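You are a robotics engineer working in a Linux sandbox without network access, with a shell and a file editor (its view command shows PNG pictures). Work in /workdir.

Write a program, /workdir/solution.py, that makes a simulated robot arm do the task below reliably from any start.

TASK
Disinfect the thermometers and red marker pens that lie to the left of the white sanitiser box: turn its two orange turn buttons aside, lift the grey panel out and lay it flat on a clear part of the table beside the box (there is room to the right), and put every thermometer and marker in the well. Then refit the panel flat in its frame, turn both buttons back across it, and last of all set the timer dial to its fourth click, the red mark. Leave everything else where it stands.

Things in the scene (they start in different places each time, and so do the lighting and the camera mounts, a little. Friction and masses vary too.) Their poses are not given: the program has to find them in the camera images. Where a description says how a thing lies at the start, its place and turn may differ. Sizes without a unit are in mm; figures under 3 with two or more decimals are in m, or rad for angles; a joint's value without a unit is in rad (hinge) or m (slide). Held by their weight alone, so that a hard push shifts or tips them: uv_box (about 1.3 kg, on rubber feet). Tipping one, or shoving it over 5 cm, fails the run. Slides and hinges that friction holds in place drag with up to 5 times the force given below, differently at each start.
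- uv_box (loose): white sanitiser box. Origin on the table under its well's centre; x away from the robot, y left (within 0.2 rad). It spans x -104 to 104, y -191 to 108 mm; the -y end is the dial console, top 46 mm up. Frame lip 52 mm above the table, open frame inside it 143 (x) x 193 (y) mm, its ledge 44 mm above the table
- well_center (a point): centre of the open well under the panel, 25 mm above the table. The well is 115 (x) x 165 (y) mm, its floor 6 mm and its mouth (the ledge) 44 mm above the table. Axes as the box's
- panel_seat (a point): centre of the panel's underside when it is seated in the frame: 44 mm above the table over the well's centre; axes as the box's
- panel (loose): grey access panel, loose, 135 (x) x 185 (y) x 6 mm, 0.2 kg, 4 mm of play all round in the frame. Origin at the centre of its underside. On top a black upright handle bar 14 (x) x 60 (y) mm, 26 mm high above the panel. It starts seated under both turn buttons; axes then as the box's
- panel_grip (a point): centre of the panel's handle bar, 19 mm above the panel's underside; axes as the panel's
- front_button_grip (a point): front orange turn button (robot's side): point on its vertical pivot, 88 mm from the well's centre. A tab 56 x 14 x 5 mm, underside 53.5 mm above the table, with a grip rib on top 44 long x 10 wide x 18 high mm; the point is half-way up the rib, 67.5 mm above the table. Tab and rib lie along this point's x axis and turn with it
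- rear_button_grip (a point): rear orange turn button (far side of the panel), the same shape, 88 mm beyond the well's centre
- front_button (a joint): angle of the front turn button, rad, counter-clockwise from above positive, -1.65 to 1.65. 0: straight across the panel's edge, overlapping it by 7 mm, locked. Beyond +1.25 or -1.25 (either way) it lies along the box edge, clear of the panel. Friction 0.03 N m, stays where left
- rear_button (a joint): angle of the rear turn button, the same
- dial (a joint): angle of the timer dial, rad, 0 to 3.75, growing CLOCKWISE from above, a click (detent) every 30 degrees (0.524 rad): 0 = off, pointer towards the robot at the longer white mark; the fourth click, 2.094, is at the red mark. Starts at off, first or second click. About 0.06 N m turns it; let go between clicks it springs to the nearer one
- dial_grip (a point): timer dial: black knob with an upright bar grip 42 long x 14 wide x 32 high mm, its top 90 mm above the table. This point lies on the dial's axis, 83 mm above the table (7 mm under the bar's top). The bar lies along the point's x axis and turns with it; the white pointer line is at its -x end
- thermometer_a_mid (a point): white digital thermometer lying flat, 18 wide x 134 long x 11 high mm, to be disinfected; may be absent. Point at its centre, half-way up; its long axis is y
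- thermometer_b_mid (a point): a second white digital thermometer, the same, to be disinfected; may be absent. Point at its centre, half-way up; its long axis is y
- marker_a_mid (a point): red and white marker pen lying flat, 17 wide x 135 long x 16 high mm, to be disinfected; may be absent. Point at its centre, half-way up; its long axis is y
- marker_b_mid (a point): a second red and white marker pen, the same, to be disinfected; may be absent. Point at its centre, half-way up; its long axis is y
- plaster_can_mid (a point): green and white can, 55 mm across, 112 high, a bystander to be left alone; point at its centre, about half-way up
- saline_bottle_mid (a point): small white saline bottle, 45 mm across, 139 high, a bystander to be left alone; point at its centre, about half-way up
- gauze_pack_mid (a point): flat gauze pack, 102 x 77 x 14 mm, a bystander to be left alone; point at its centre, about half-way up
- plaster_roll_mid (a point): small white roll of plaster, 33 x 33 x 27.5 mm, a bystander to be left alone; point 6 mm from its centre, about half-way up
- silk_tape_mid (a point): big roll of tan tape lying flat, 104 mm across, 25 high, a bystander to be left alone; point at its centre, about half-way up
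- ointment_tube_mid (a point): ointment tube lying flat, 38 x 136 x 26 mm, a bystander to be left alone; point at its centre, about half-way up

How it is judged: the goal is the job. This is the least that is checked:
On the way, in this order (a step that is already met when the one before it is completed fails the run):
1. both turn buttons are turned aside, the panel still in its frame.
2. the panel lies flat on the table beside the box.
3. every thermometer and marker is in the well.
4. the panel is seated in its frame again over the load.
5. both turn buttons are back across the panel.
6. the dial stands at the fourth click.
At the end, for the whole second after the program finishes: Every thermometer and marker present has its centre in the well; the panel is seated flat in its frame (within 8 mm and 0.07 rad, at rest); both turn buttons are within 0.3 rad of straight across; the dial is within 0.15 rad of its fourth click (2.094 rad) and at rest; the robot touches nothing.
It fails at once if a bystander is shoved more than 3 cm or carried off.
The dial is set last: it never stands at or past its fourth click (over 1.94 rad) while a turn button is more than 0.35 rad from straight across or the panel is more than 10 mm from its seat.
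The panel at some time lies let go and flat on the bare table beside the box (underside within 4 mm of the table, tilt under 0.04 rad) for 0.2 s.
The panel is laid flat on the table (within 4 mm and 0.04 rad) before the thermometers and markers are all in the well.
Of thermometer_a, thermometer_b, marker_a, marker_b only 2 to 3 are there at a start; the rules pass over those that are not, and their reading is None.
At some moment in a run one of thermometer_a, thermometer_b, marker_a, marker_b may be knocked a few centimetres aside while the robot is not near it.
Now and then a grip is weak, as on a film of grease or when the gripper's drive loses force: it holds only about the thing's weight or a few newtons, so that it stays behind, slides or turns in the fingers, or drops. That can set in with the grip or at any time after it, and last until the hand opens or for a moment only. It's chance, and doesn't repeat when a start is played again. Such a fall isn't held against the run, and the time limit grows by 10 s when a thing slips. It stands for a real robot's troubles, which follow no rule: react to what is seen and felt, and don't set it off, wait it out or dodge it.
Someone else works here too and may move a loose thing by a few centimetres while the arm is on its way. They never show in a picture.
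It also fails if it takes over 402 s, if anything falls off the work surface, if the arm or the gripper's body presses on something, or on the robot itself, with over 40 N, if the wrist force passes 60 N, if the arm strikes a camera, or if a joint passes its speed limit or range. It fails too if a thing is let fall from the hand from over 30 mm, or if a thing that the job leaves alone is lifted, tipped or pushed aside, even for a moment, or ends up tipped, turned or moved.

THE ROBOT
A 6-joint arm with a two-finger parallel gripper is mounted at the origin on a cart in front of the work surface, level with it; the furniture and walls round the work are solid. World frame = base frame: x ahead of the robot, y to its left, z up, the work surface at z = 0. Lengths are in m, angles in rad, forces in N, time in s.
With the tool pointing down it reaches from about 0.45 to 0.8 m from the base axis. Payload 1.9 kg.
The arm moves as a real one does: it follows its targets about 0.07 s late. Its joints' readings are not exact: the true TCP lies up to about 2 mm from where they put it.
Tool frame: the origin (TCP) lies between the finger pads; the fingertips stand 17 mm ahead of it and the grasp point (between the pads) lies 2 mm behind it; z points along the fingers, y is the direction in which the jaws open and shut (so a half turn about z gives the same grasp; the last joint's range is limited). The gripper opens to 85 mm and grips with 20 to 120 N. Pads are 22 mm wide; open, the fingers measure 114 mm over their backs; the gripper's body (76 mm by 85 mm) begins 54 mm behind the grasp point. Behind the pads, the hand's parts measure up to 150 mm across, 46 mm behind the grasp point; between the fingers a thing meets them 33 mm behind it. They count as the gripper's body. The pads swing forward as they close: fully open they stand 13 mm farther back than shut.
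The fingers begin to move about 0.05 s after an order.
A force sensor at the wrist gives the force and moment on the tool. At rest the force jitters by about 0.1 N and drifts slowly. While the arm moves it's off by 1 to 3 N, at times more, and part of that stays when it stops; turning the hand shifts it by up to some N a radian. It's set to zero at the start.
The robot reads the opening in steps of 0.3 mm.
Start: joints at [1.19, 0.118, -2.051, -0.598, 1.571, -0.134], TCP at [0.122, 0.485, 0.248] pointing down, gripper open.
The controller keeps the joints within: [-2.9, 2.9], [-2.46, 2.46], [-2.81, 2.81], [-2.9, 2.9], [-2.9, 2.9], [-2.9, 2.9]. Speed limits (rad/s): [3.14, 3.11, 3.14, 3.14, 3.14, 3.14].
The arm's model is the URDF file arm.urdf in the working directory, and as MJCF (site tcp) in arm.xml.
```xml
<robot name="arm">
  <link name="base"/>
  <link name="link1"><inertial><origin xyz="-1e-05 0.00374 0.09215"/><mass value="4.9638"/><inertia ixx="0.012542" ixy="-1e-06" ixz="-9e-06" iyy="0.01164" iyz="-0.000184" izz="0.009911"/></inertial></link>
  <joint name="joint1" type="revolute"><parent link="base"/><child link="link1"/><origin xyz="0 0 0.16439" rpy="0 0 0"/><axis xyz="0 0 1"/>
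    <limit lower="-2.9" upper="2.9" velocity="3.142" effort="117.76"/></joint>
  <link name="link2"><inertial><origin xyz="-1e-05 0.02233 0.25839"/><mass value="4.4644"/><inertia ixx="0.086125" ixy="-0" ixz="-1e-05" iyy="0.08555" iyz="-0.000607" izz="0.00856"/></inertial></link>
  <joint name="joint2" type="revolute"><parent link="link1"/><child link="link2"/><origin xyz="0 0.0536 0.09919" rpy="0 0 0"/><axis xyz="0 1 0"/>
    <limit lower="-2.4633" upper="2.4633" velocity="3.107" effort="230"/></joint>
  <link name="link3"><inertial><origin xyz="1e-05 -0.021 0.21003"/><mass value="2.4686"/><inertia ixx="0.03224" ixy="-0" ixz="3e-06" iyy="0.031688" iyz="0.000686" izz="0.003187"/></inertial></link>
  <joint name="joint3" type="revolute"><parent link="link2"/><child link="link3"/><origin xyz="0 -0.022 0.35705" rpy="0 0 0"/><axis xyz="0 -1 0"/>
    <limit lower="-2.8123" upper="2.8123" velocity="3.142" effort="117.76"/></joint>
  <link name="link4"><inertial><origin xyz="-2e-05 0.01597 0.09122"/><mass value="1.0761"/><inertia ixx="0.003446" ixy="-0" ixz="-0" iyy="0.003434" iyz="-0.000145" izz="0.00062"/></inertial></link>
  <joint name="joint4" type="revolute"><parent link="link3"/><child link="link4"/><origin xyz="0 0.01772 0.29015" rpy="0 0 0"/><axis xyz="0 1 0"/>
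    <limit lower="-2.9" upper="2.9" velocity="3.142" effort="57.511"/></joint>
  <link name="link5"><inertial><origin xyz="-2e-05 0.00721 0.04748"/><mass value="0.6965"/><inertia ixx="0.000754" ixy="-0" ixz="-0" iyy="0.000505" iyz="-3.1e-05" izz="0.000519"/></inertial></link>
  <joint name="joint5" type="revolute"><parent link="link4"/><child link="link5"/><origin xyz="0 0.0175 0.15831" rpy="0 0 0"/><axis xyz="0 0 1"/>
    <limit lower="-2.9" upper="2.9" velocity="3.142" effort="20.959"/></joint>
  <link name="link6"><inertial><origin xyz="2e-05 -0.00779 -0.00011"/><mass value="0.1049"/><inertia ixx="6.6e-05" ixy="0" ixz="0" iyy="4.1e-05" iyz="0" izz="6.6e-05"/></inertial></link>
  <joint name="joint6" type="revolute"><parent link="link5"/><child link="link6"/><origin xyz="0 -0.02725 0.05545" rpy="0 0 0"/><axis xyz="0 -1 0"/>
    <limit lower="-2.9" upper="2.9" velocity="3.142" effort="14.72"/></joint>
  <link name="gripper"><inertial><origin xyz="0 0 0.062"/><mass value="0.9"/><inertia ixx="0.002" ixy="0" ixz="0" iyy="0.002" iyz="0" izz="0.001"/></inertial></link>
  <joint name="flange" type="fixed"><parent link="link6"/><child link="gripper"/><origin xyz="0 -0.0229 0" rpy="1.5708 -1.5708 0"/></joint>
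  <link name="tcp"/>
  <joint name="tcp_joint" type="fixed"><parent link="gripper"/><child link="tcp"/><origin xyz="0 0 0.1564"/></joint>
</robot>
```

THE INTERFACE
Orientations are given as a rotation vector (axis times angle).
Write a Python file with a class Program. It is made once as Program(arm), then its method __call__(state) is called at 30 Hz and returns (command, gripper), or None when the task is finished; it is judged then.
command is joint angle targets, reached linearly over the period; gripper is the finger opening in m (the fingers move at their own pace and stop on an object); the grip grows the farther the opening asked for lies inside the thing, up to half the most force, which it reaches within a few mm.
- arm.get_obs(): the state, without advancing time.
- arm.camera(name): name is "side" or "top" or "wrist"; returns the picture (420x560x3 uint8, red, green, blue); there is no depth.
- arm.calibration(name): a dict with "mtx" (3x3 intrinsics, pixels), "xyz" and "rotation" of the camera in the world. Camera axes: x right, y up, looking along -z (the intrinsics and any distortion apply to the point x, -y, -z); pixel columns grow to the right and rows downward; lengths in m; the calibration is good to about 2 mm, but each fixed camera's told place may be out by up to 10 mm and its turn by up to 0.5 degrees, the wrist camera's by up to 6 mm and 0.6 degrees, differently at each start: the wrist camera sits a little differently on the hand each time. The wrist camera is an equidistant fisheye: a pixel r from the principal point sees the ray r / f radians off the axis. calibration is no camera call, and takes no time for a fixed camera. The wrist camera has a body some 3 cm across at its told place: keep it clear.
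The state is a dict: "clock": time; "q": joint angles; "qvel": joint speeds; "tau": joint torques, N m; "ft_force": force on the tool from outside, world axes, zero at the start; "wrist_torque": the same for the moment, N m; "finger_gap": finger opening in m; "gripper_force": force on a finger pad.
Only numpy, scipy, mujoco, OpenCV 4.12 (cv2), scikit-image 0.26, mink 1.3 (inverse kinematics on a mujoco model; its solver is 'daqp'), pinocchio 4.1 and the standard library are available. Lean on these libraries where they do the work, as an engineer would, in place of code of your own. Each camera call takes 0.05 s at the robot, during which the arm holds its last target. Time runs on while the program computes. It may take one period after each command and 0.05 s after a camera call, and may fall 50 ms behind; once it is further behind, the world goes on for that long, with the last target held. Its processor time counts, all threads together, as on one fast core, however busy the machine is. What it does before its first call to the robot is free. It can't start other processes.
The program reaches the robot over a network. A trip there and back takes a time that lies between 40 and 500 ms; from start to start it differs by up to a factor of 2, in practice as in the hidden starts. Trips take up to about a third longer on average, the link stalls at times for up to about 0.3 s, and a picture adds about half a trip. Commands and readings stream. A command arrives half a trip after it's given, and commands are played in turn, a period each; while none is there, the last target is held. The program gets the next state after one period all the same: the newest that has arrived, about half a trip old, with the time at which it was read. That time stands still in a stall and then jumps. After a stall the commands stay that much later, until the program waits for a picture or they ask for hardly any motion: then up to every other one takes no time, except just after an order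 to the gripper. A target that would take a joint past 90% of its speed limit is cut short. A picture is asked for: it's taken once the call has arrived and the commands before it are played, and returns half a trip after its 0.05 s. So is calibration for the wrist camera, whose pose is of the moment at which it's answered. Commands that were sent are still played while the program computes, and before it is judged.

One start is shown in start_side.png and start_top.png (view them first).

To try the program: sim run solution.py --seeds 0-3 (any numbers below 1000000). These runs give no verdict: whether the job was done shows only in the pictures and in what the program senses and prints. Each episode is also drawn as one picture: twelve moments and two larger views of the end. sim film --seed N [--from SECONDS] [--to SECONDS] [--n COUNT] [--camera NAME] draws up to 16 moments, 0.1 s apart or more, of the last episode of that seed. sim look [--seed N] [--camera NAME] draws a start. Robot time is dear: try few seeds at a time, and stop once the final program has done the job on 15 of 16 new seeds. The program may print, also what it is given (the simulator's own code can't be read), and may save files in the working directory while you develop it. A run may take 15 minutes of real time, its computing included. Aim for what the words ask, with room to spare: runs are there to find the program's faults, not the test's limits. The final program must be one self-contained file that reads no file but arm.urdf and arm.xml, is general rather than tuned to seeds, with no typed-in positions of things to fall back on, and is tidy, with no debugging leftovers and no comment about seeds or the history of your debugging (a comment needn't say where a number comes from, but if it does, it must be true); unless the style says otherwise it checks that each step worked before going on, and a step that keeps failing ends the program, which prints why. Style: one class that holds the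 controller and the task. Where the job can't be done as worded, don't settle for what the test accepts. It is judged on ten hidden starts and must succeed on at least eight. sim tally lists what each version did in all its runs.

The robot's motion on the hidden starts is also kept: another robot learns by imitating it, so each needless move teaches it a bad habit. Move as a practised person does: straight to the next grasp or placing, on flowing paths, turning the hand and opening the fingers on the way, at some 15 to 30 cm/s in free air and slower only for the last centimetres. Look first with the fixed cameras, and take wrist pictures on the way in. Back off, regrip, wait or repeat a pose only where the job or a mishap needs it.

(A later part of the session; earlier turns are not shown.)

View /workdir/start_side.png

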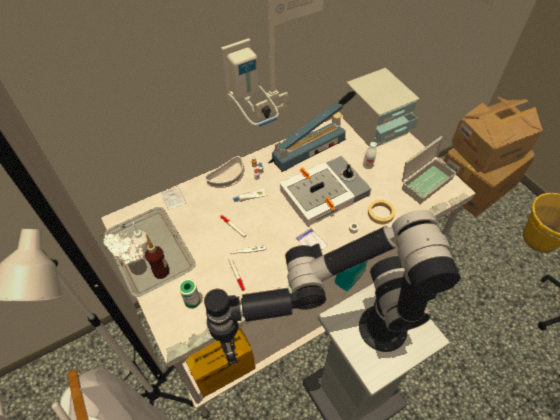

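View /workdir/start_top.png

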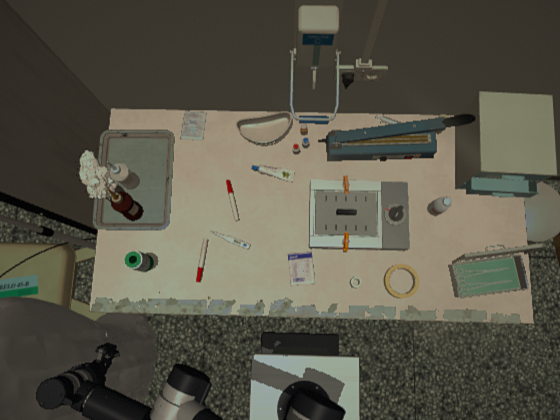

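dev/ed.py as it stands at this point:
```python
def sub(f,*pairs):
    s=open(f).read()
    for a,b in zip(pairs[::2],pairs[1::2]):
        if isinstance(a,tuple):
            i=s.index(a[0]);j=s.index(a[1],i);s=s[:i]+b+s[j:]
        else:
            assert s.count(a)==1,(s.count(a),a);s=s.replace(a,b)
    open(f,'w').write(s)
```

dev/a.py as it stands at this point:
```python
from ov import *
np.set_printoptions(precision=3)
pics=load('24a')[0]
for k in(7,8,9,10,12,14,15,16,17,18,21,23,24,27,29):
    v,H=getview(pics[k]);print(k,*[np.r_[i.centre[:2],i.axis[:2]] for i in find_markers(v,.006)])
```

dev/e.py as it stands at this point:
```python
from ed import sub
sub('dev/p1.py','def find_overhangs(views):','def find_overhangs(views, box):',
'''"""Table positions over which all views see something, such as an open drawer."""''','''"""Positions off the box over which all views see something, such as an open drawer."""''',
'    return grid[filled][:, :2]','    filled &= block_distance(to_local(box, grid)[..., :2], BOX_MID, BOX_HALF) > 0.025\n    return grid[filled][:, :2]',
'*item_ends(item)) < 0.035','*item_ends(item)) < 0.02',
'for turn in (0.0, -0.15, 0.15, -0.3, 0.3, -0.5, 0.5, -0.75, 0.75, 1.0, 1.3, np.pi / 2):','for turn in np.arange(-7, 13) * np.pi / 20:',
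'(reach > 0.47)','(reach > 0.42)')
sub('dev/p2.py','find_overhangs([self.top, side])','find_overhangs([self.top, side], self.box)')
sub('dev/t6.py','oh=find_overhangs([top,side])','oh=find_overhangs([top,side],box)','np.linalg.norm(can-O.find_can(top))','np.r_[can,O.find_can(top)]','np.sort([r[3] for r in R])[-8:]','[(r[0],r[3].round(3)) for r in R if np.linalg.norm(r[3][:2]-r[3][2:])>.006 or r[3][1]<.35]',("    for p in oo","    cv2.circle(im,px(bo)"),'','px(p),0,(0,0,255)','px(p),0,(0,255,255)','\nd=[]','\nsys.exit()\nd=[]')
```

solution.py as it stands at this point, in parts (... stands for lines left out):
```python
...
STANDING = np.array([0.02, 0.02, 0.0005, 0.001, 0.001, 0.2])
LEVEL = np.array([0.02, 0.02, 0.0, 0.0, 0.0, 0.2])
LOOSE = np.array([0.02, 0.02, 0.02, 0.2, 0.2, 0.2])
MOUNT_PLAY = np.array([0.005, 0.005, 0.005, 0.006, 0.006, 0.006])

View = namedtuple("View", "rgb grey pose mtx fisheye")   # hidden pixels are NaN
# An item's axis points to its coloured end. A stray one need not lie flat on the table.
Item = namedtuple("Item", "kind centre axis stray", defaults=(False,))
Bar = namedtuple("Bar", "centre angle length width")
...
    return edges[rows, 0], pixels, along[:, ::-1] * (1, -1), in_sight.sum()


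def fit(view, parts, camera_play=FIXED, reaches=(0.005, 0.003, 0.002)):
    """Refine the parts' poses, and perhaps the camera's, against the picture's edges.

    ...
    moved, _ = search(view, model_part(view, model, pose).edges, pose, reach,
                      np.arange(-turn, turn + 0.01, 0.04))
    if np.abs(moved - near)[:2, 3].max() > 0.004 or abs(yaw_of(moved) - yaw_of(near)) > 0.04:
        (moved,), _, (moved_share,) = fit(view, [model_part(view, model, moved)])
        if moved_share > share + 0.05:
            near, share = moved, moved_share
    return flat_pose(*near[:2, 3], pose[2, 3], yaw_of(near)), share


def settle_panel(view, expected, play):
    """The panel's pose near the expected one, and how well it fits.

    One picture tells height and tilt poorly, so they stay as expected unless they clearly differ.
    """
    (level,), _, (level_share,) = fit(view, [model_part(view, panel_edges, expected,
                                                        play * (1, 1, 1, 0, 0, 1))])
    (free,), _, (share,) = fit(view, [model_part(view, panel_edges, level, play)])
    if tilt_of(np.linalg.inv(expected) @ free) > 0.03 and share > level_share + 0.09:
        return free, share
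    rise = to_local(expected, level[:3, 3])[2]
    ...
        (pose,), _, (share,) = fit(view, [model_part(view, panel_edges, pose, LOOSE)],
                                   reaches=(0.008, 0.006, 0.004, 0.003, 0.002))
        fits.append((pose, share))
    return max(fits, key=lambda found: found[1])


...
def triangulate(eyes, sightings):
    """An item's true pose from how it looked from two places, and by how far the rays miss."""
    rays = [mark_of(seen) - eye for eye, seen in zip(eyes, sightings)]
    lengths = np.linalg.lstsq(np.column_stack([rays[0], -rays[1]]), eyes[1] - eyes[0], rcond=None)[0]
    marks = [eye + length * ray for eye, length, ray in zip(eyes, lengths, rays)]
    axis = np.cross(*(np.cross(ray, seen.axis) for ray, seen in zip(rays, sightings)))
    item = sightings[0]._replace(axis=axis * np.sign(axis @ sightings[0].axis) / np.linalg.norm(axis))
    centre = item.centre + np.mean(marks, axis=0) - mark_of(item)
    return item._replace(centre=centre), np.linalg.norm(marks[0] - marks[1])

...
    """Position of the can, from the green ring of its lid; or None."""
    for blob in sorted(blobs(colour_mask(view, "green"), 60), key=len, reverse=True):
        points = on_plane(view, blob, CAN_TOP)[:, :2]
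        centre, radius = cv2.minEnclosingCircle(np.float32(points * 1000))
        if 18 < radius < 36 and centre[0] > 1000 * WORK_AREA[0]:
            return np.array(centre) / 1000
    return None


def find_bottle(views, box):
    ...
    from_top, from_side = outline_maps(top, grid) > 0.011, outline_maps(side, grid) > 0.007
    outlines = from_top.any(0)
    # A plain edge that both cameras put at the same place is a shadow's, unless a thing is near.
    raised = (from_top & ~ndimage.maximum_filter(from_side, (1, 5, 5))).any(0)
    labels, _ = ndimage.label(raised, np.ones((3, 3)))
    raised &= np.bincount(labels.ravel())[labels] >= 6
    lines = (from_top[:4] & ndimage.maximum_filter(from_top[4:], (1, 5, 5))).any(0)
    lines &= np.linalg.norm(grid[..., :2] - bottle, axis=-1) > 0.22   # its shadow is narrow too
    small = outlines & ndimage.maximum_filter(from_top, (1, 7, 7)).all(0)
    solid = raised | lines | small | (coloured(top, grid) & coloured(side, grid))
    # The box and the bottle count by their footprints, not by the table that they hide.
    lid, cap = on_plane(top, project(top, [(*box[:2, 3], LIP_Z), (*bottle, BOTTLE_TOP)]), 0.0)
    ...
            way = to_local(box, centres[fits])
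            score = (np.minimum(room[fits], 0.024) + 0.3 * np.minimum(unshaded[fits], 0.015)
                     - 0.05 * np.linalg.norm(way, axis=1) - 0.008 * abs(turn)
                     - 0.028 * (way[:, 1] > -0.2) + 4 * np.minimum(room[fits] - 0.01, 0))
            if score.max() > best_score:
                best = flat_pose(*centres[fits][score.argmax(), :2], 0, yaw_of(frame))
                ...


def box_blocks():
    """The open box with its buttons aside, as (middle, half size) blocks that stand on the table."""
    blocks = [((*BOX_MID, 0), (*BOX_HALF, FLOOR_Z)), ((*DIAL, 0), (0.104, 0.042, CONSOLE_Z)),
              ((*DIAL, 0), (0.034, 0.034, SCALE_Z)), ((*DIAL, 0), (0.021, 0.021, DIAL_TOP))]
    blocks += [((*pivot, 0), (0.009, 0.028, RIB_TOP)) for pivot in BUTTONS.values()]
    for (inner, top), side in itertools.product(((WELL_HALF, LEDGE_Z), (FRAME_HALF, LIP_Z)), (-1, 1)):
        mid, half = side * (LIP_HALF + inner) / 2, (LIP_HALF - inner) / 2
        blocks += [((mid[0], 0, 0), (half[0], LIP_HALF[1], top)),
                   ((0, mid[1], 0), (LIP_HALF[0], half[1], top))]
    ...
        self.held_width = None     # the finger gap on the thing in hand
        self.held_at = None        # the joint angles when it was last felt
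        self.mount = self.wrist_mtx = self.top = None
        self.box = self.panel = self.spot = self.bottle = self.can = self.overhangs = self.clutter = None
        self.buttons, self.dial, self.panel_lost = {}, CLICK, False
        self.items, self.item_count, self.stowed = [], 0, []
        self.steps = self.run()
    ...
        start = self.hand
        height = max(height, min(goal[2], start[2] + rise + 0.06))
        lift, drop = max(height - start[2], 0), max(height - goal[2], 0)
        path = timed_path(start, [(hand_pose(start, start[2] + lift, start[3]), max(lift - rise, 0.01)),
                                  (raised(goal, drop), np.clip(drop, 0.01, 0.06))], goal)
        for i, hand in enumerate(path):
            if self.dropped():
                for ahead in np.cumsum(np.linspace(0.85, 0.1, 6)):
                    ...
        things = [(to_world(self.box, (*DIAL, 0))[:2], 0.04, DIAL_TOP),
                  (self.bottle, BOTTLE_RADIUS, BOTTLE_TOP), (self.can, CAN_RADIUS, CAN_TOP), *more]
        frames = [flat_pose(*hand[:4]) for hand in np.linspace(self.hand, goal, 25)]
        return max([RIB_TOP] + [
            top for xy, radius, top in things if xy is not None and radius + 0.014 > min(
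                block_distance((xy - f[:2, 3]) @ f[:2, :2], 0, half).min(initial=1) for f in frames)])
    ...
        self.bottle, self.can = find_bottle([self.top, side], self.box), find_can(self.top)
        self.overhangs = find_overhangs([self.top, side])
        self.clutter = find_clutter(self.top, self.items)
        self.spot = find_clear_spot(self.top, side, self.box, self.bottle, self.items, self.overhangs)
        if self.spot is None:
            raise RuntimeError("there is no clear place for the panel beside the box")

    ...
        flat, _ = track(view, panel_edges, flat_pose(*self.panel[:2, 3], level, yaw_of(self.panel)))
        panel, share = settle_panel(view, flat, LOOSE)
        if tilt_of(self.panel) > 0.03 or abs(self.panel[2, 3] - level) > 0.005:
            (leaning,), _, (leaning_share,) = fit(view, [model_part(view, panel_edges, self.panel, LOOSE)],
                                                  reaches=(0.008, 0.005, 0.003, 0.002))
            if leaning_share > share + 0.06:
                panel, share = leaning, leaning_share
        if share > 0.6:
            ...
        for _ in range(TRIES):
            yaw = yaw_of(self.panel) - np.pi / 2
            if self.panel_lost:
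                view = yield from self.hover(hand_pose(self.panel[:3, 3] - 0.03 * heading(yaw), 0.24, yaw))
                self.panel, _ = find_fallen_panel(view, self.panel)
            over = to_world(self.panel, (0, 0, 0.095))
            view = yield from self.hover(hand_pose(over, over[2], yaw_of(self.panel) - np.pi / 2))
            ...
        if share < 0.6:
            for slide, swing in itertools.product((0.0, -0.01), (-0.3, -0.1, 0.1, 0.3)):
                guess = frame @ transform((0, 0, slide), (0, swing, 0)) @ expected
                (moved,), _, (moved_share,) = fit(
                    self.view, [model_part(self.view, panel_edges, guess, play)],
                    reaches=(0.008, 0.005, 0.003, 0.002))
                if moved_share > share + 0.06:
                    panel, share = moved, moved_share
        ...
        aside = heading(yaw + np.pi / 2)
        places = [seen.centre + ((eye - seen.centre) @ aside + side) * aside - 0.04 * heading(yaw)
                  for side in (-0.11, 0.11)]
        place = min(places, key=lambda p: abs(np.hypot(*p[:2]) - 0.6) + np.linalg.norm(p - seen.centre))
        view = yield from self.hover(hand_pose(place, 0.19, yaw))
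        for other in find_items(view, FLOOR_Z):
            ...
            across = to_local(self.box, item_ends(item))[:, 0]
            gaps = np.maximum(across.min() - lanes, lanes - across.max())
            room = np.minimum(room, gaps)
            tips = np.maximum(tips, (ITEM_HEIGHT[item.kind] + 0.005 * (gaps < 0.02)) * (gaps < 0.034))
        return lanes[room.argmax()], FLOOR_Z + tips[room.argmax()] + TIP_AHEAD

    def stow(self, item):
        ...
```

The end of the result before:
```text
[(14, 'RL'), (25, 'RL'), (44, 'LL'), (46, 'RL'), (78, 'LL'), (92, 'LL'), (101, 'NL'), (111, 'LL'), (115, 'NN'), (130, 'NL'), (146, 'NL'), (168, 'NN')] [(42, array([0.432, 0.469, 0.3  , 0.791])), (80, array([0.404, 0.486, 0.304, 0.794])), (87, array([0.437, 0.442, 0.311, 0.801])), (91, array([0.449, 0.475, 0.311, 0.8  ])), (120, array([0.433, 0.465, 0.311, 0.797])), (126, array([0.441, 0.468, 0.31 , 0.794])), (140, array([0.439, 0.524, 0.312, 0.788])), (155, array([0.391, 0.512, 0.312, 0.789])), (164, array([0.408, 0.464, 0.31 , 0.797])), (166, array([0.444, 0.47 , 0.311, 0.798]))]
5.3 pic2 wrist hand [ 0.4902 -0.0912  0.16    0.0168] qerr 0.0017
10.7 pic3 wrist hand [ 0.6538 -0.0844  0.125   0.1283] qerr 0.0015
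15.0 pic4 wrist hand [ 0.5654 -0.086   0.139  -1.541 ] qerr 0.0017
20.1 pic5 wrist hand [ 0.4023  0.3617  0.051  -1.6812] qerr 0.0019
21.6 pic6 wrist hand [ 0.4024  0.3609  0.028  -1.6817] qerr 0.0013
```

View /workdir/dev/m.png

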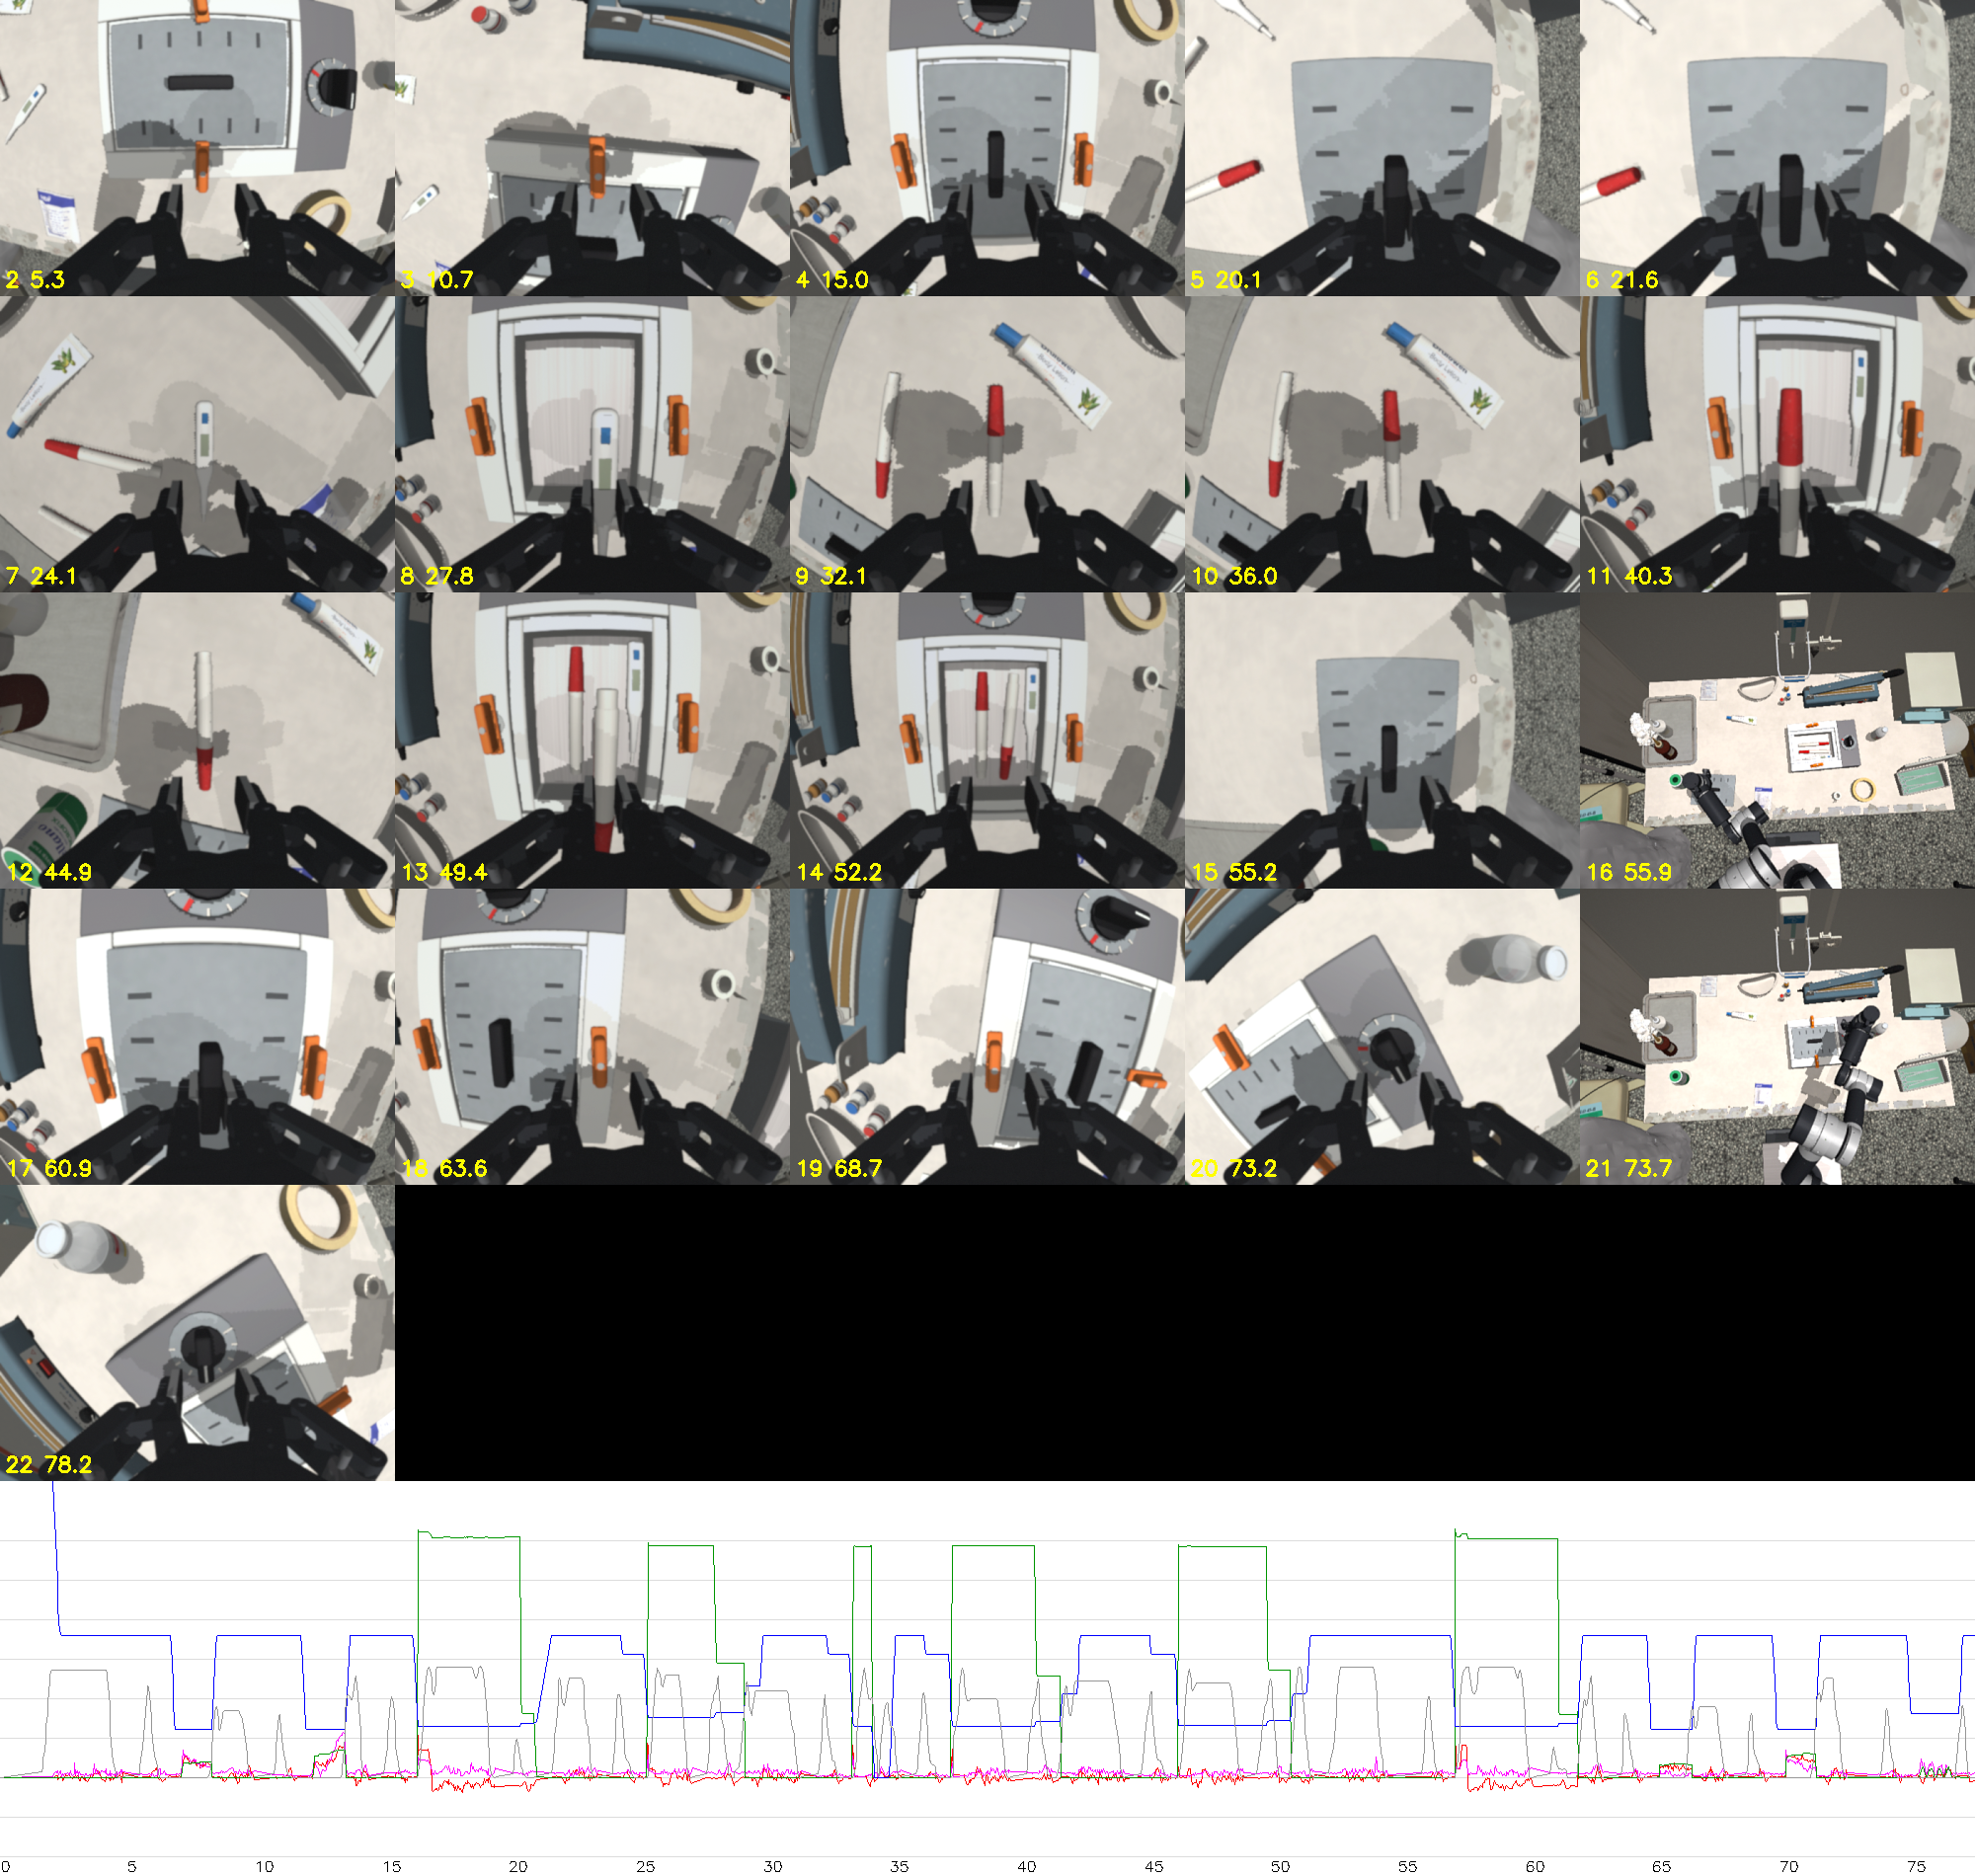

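```bash
cd /workdir && cat > dev/e.py <<'E'
from ed import sub
sub('dev/p1.py','- 0.028 * (way','- 0.037 * (way',
'''        centre, radius = cv2.minEnclosingCircle(np.float32(points * 1000))
        if 18 < radius < 36 and centre[0] > 1000 * WORK_AREA[0]:
            return np.array(centre) / 1000
''','''        centre, radius = cv2.minEnclosingCircle(np.float32(points * 1000))
        centre = np.array(centre) / 1000
        if 18 < radius < 36 and centre[0] > WORK_AREA[0] and 0 < centre[1] < WORK_AREA[3]:
            return centre
''',
'''    raised = (from_top & ~ndimage.maximum_filter(from_side, (1, 5, 5))).any(0)
    labels, _ = ndimage.label(raised, np.ones((3, 3)))
    raised &=''','''    aloft = (from_top & ~ndimage.maximum_filter(from_side, (1, 5, 5))).any(0)
    labels, _ = ndimage.label(aloft, np.ones((3, 3)))
    aloft &=''','solid = raised | lines','solid = aloft | lines',
'''    lengths = np.linalg.lstsq(np.column_stack([rays[0], -rays[1]]), eyes[1] - eyes[0], rcond=None)[0]''','''    lengths = np.linalg.pinv(np.column_stack([rays[0], -rays[1]])) @ (eyes[1] - eyes[0])''',
'''    item = sightings[0]._replace(axis=axis * np.sign(axis @ sightings[0].axis) / np.linalg.norm(axis))
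''','''    axis *= np.sign(axis @ sightings[0].axis) / np.linalg.norm(axis)
    item = sightings[0]._replace(axis=axis)
''')
sub('dev/p2.py',
'"""The open box with its buttons aside, as (middle, half size) blocks that stand on the table."""','"""The open box with its buttons aside, as (middle, half size) blocks on the table."""',
'''    for (inner, top), side in itertools.product(((WELL_HALF, LEDGE_Z), (FRAME_HALF, LIP_Z)), (-1, 1)):
''','''    walls = (WELL_HALF, LEDGE_Z), (FRAME_HALF, LIP_Z)
    for (inner, top), side in itertools.product(walls, (-1, 1)):
''',
'''        self.box = self.panel = self.spot = self.bottle = self.can = self.overhangs = self.clutter = None
''','''        self.box = self.panel = self.spot = None
        self.bottle = self.can = self.overhangs = self.clutter = None
''',
('        path = timed_path(start, [(hand_pose','        for i, hand in enumerate(path)'),'''        bends = [(hand_pose(start, start[2] + lift, start[3]), max(lift - rise, 0.01)),
                 (raised(goal, drop), np.clip(drop, 0.01, 0.06))]
        path = timed_path(start, bends, goal)
''',
('        return max([RIB_TOP] + [','    def hover'),'''
        def distance(xy):
            return min(block_distance((xy - f[:2, 3]) @ f[:2, :2], 0, half).min(initial=1)
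                       for f in frames)

        return max([RIB_TOP] + [top for xy, radius, top in things
                                if xy is not None and distance(xy) < radius + 0.014])

''',
'self.bottle, self.items, self.overhangs)','self.bottle, self.items,\n                                    self.overhangs)',
('            (leaning,), _, (leaning_share,)','            if leaning_share'),'''            leaning, leaning_share = fit_panel(view, self.panel, LOOSE, WIDE_REACHES)
''',
('                (moved,), _, (moved_share,) = fit(\n','                if moved_share'),'''                moved, moved_share = fit_panel(self.view, guess, play, WIDE_REACHES)
''',
'''                view = yield from self.hover(hand_pose(self.panel[:3, 3] - 0.03 * heading(yaw), 0.24, yaw))
''','''                over = self.panel[:3, 3] - 0.03 * heading(yaw)
                view = yield from self.hover(hand_pose(over, 0.24, yaw))
''',
'min(places, key=lambda p: abs(np.hypot(*p[:2]) - 0.6) + np.linalg.norm(p - seen.centre))','min(places, key=lambda p: (abs(np.hypot(*p[:2]) - 0.6)\n                                           + np.linalg.norm(p - seen.centre)))',
'''            tips = np.maximum(tips, (ITEM_HEIGHT[item.kind] + 0.005 * (gaps < 0.02)) * (gaps < 0.034))
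''','''            top = ITEM_HEIGHT[item.kind] + 0.005 * (gaps < 0.02)
            tips = np.maximum(tips, top * (gaps < 0.034))
''')
sub('dev/p1.py','def settle_panel','''def fit_panel(view, guess, play, reaches=REACHES):
    (pose,), _, (share,) = fit(view, [model_part(view, panel_edges, guess, play)], reaches=reaches)
    return pose, share


def settle_panel''',('    (level,), _, (level_share,)','    if tilt_of(np.linalg.inv(expected)'),'''    level, level_share = fit_panel(view, expected, play * (1, 1, 1, 0, 0, 1))
    free, share = fit_panel(view, level, play)
''',('    fits = []','    return max(fits'),'''    fits = [fit_panel(view, pose, LOOSE, WIDE_REACHES)
            for pose, _ in sorted(guesses, key=lambda guess: -guess[1])[:6]]
''','reaches=(0.005, 0.003, 0.002)):','reaches=REACHES):',
'0.006, 0.006, 0.006])\n','''0.006, 0.006, 0.006])
# How far from a model's edge the picture's is sought, in each round of a fit.
REACHES, WIDE_REACHES = (0.005, 0.003, 0.002), (0.008, 0.006, 0.004, 0.003, 0.002)
''')
E
PYTHONPATH=dev python3 dev/e.py; cat dev/p1.py dev/p2.py > solution.py; awk 'length>100{print FNR": "$0}' solution.py; for n in $(grep -oE '\b[A-Z][A-Z_]{2,}\b|def [a-z_]+' solution.py | sed 's/def //' | sort -u); do [ $(grep -cw $n solution.py) -lt 2 ] && echo unused $n; done; python3 dev/t6.py | cut -c1-200
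```

View /workdir/dev/m.png

```text
508:     """A marker's axis, from the straight sides of the barrel that run on from one end of its cap."""
unused TCP
unused __call__
unused __init__
[(44, 'LL'), (78, 'LL'), (92, 'LL'), (101, 'NL'), (111, 'LL'), (115, 'NN'), (130, 'NL'), (146, 'NL'), (168, 'NN')] [(20, array([0.417, 0.459, 0.31 , 0.802])), (42, array([0.432, 0.469, 0.3  , 0.791]))
```

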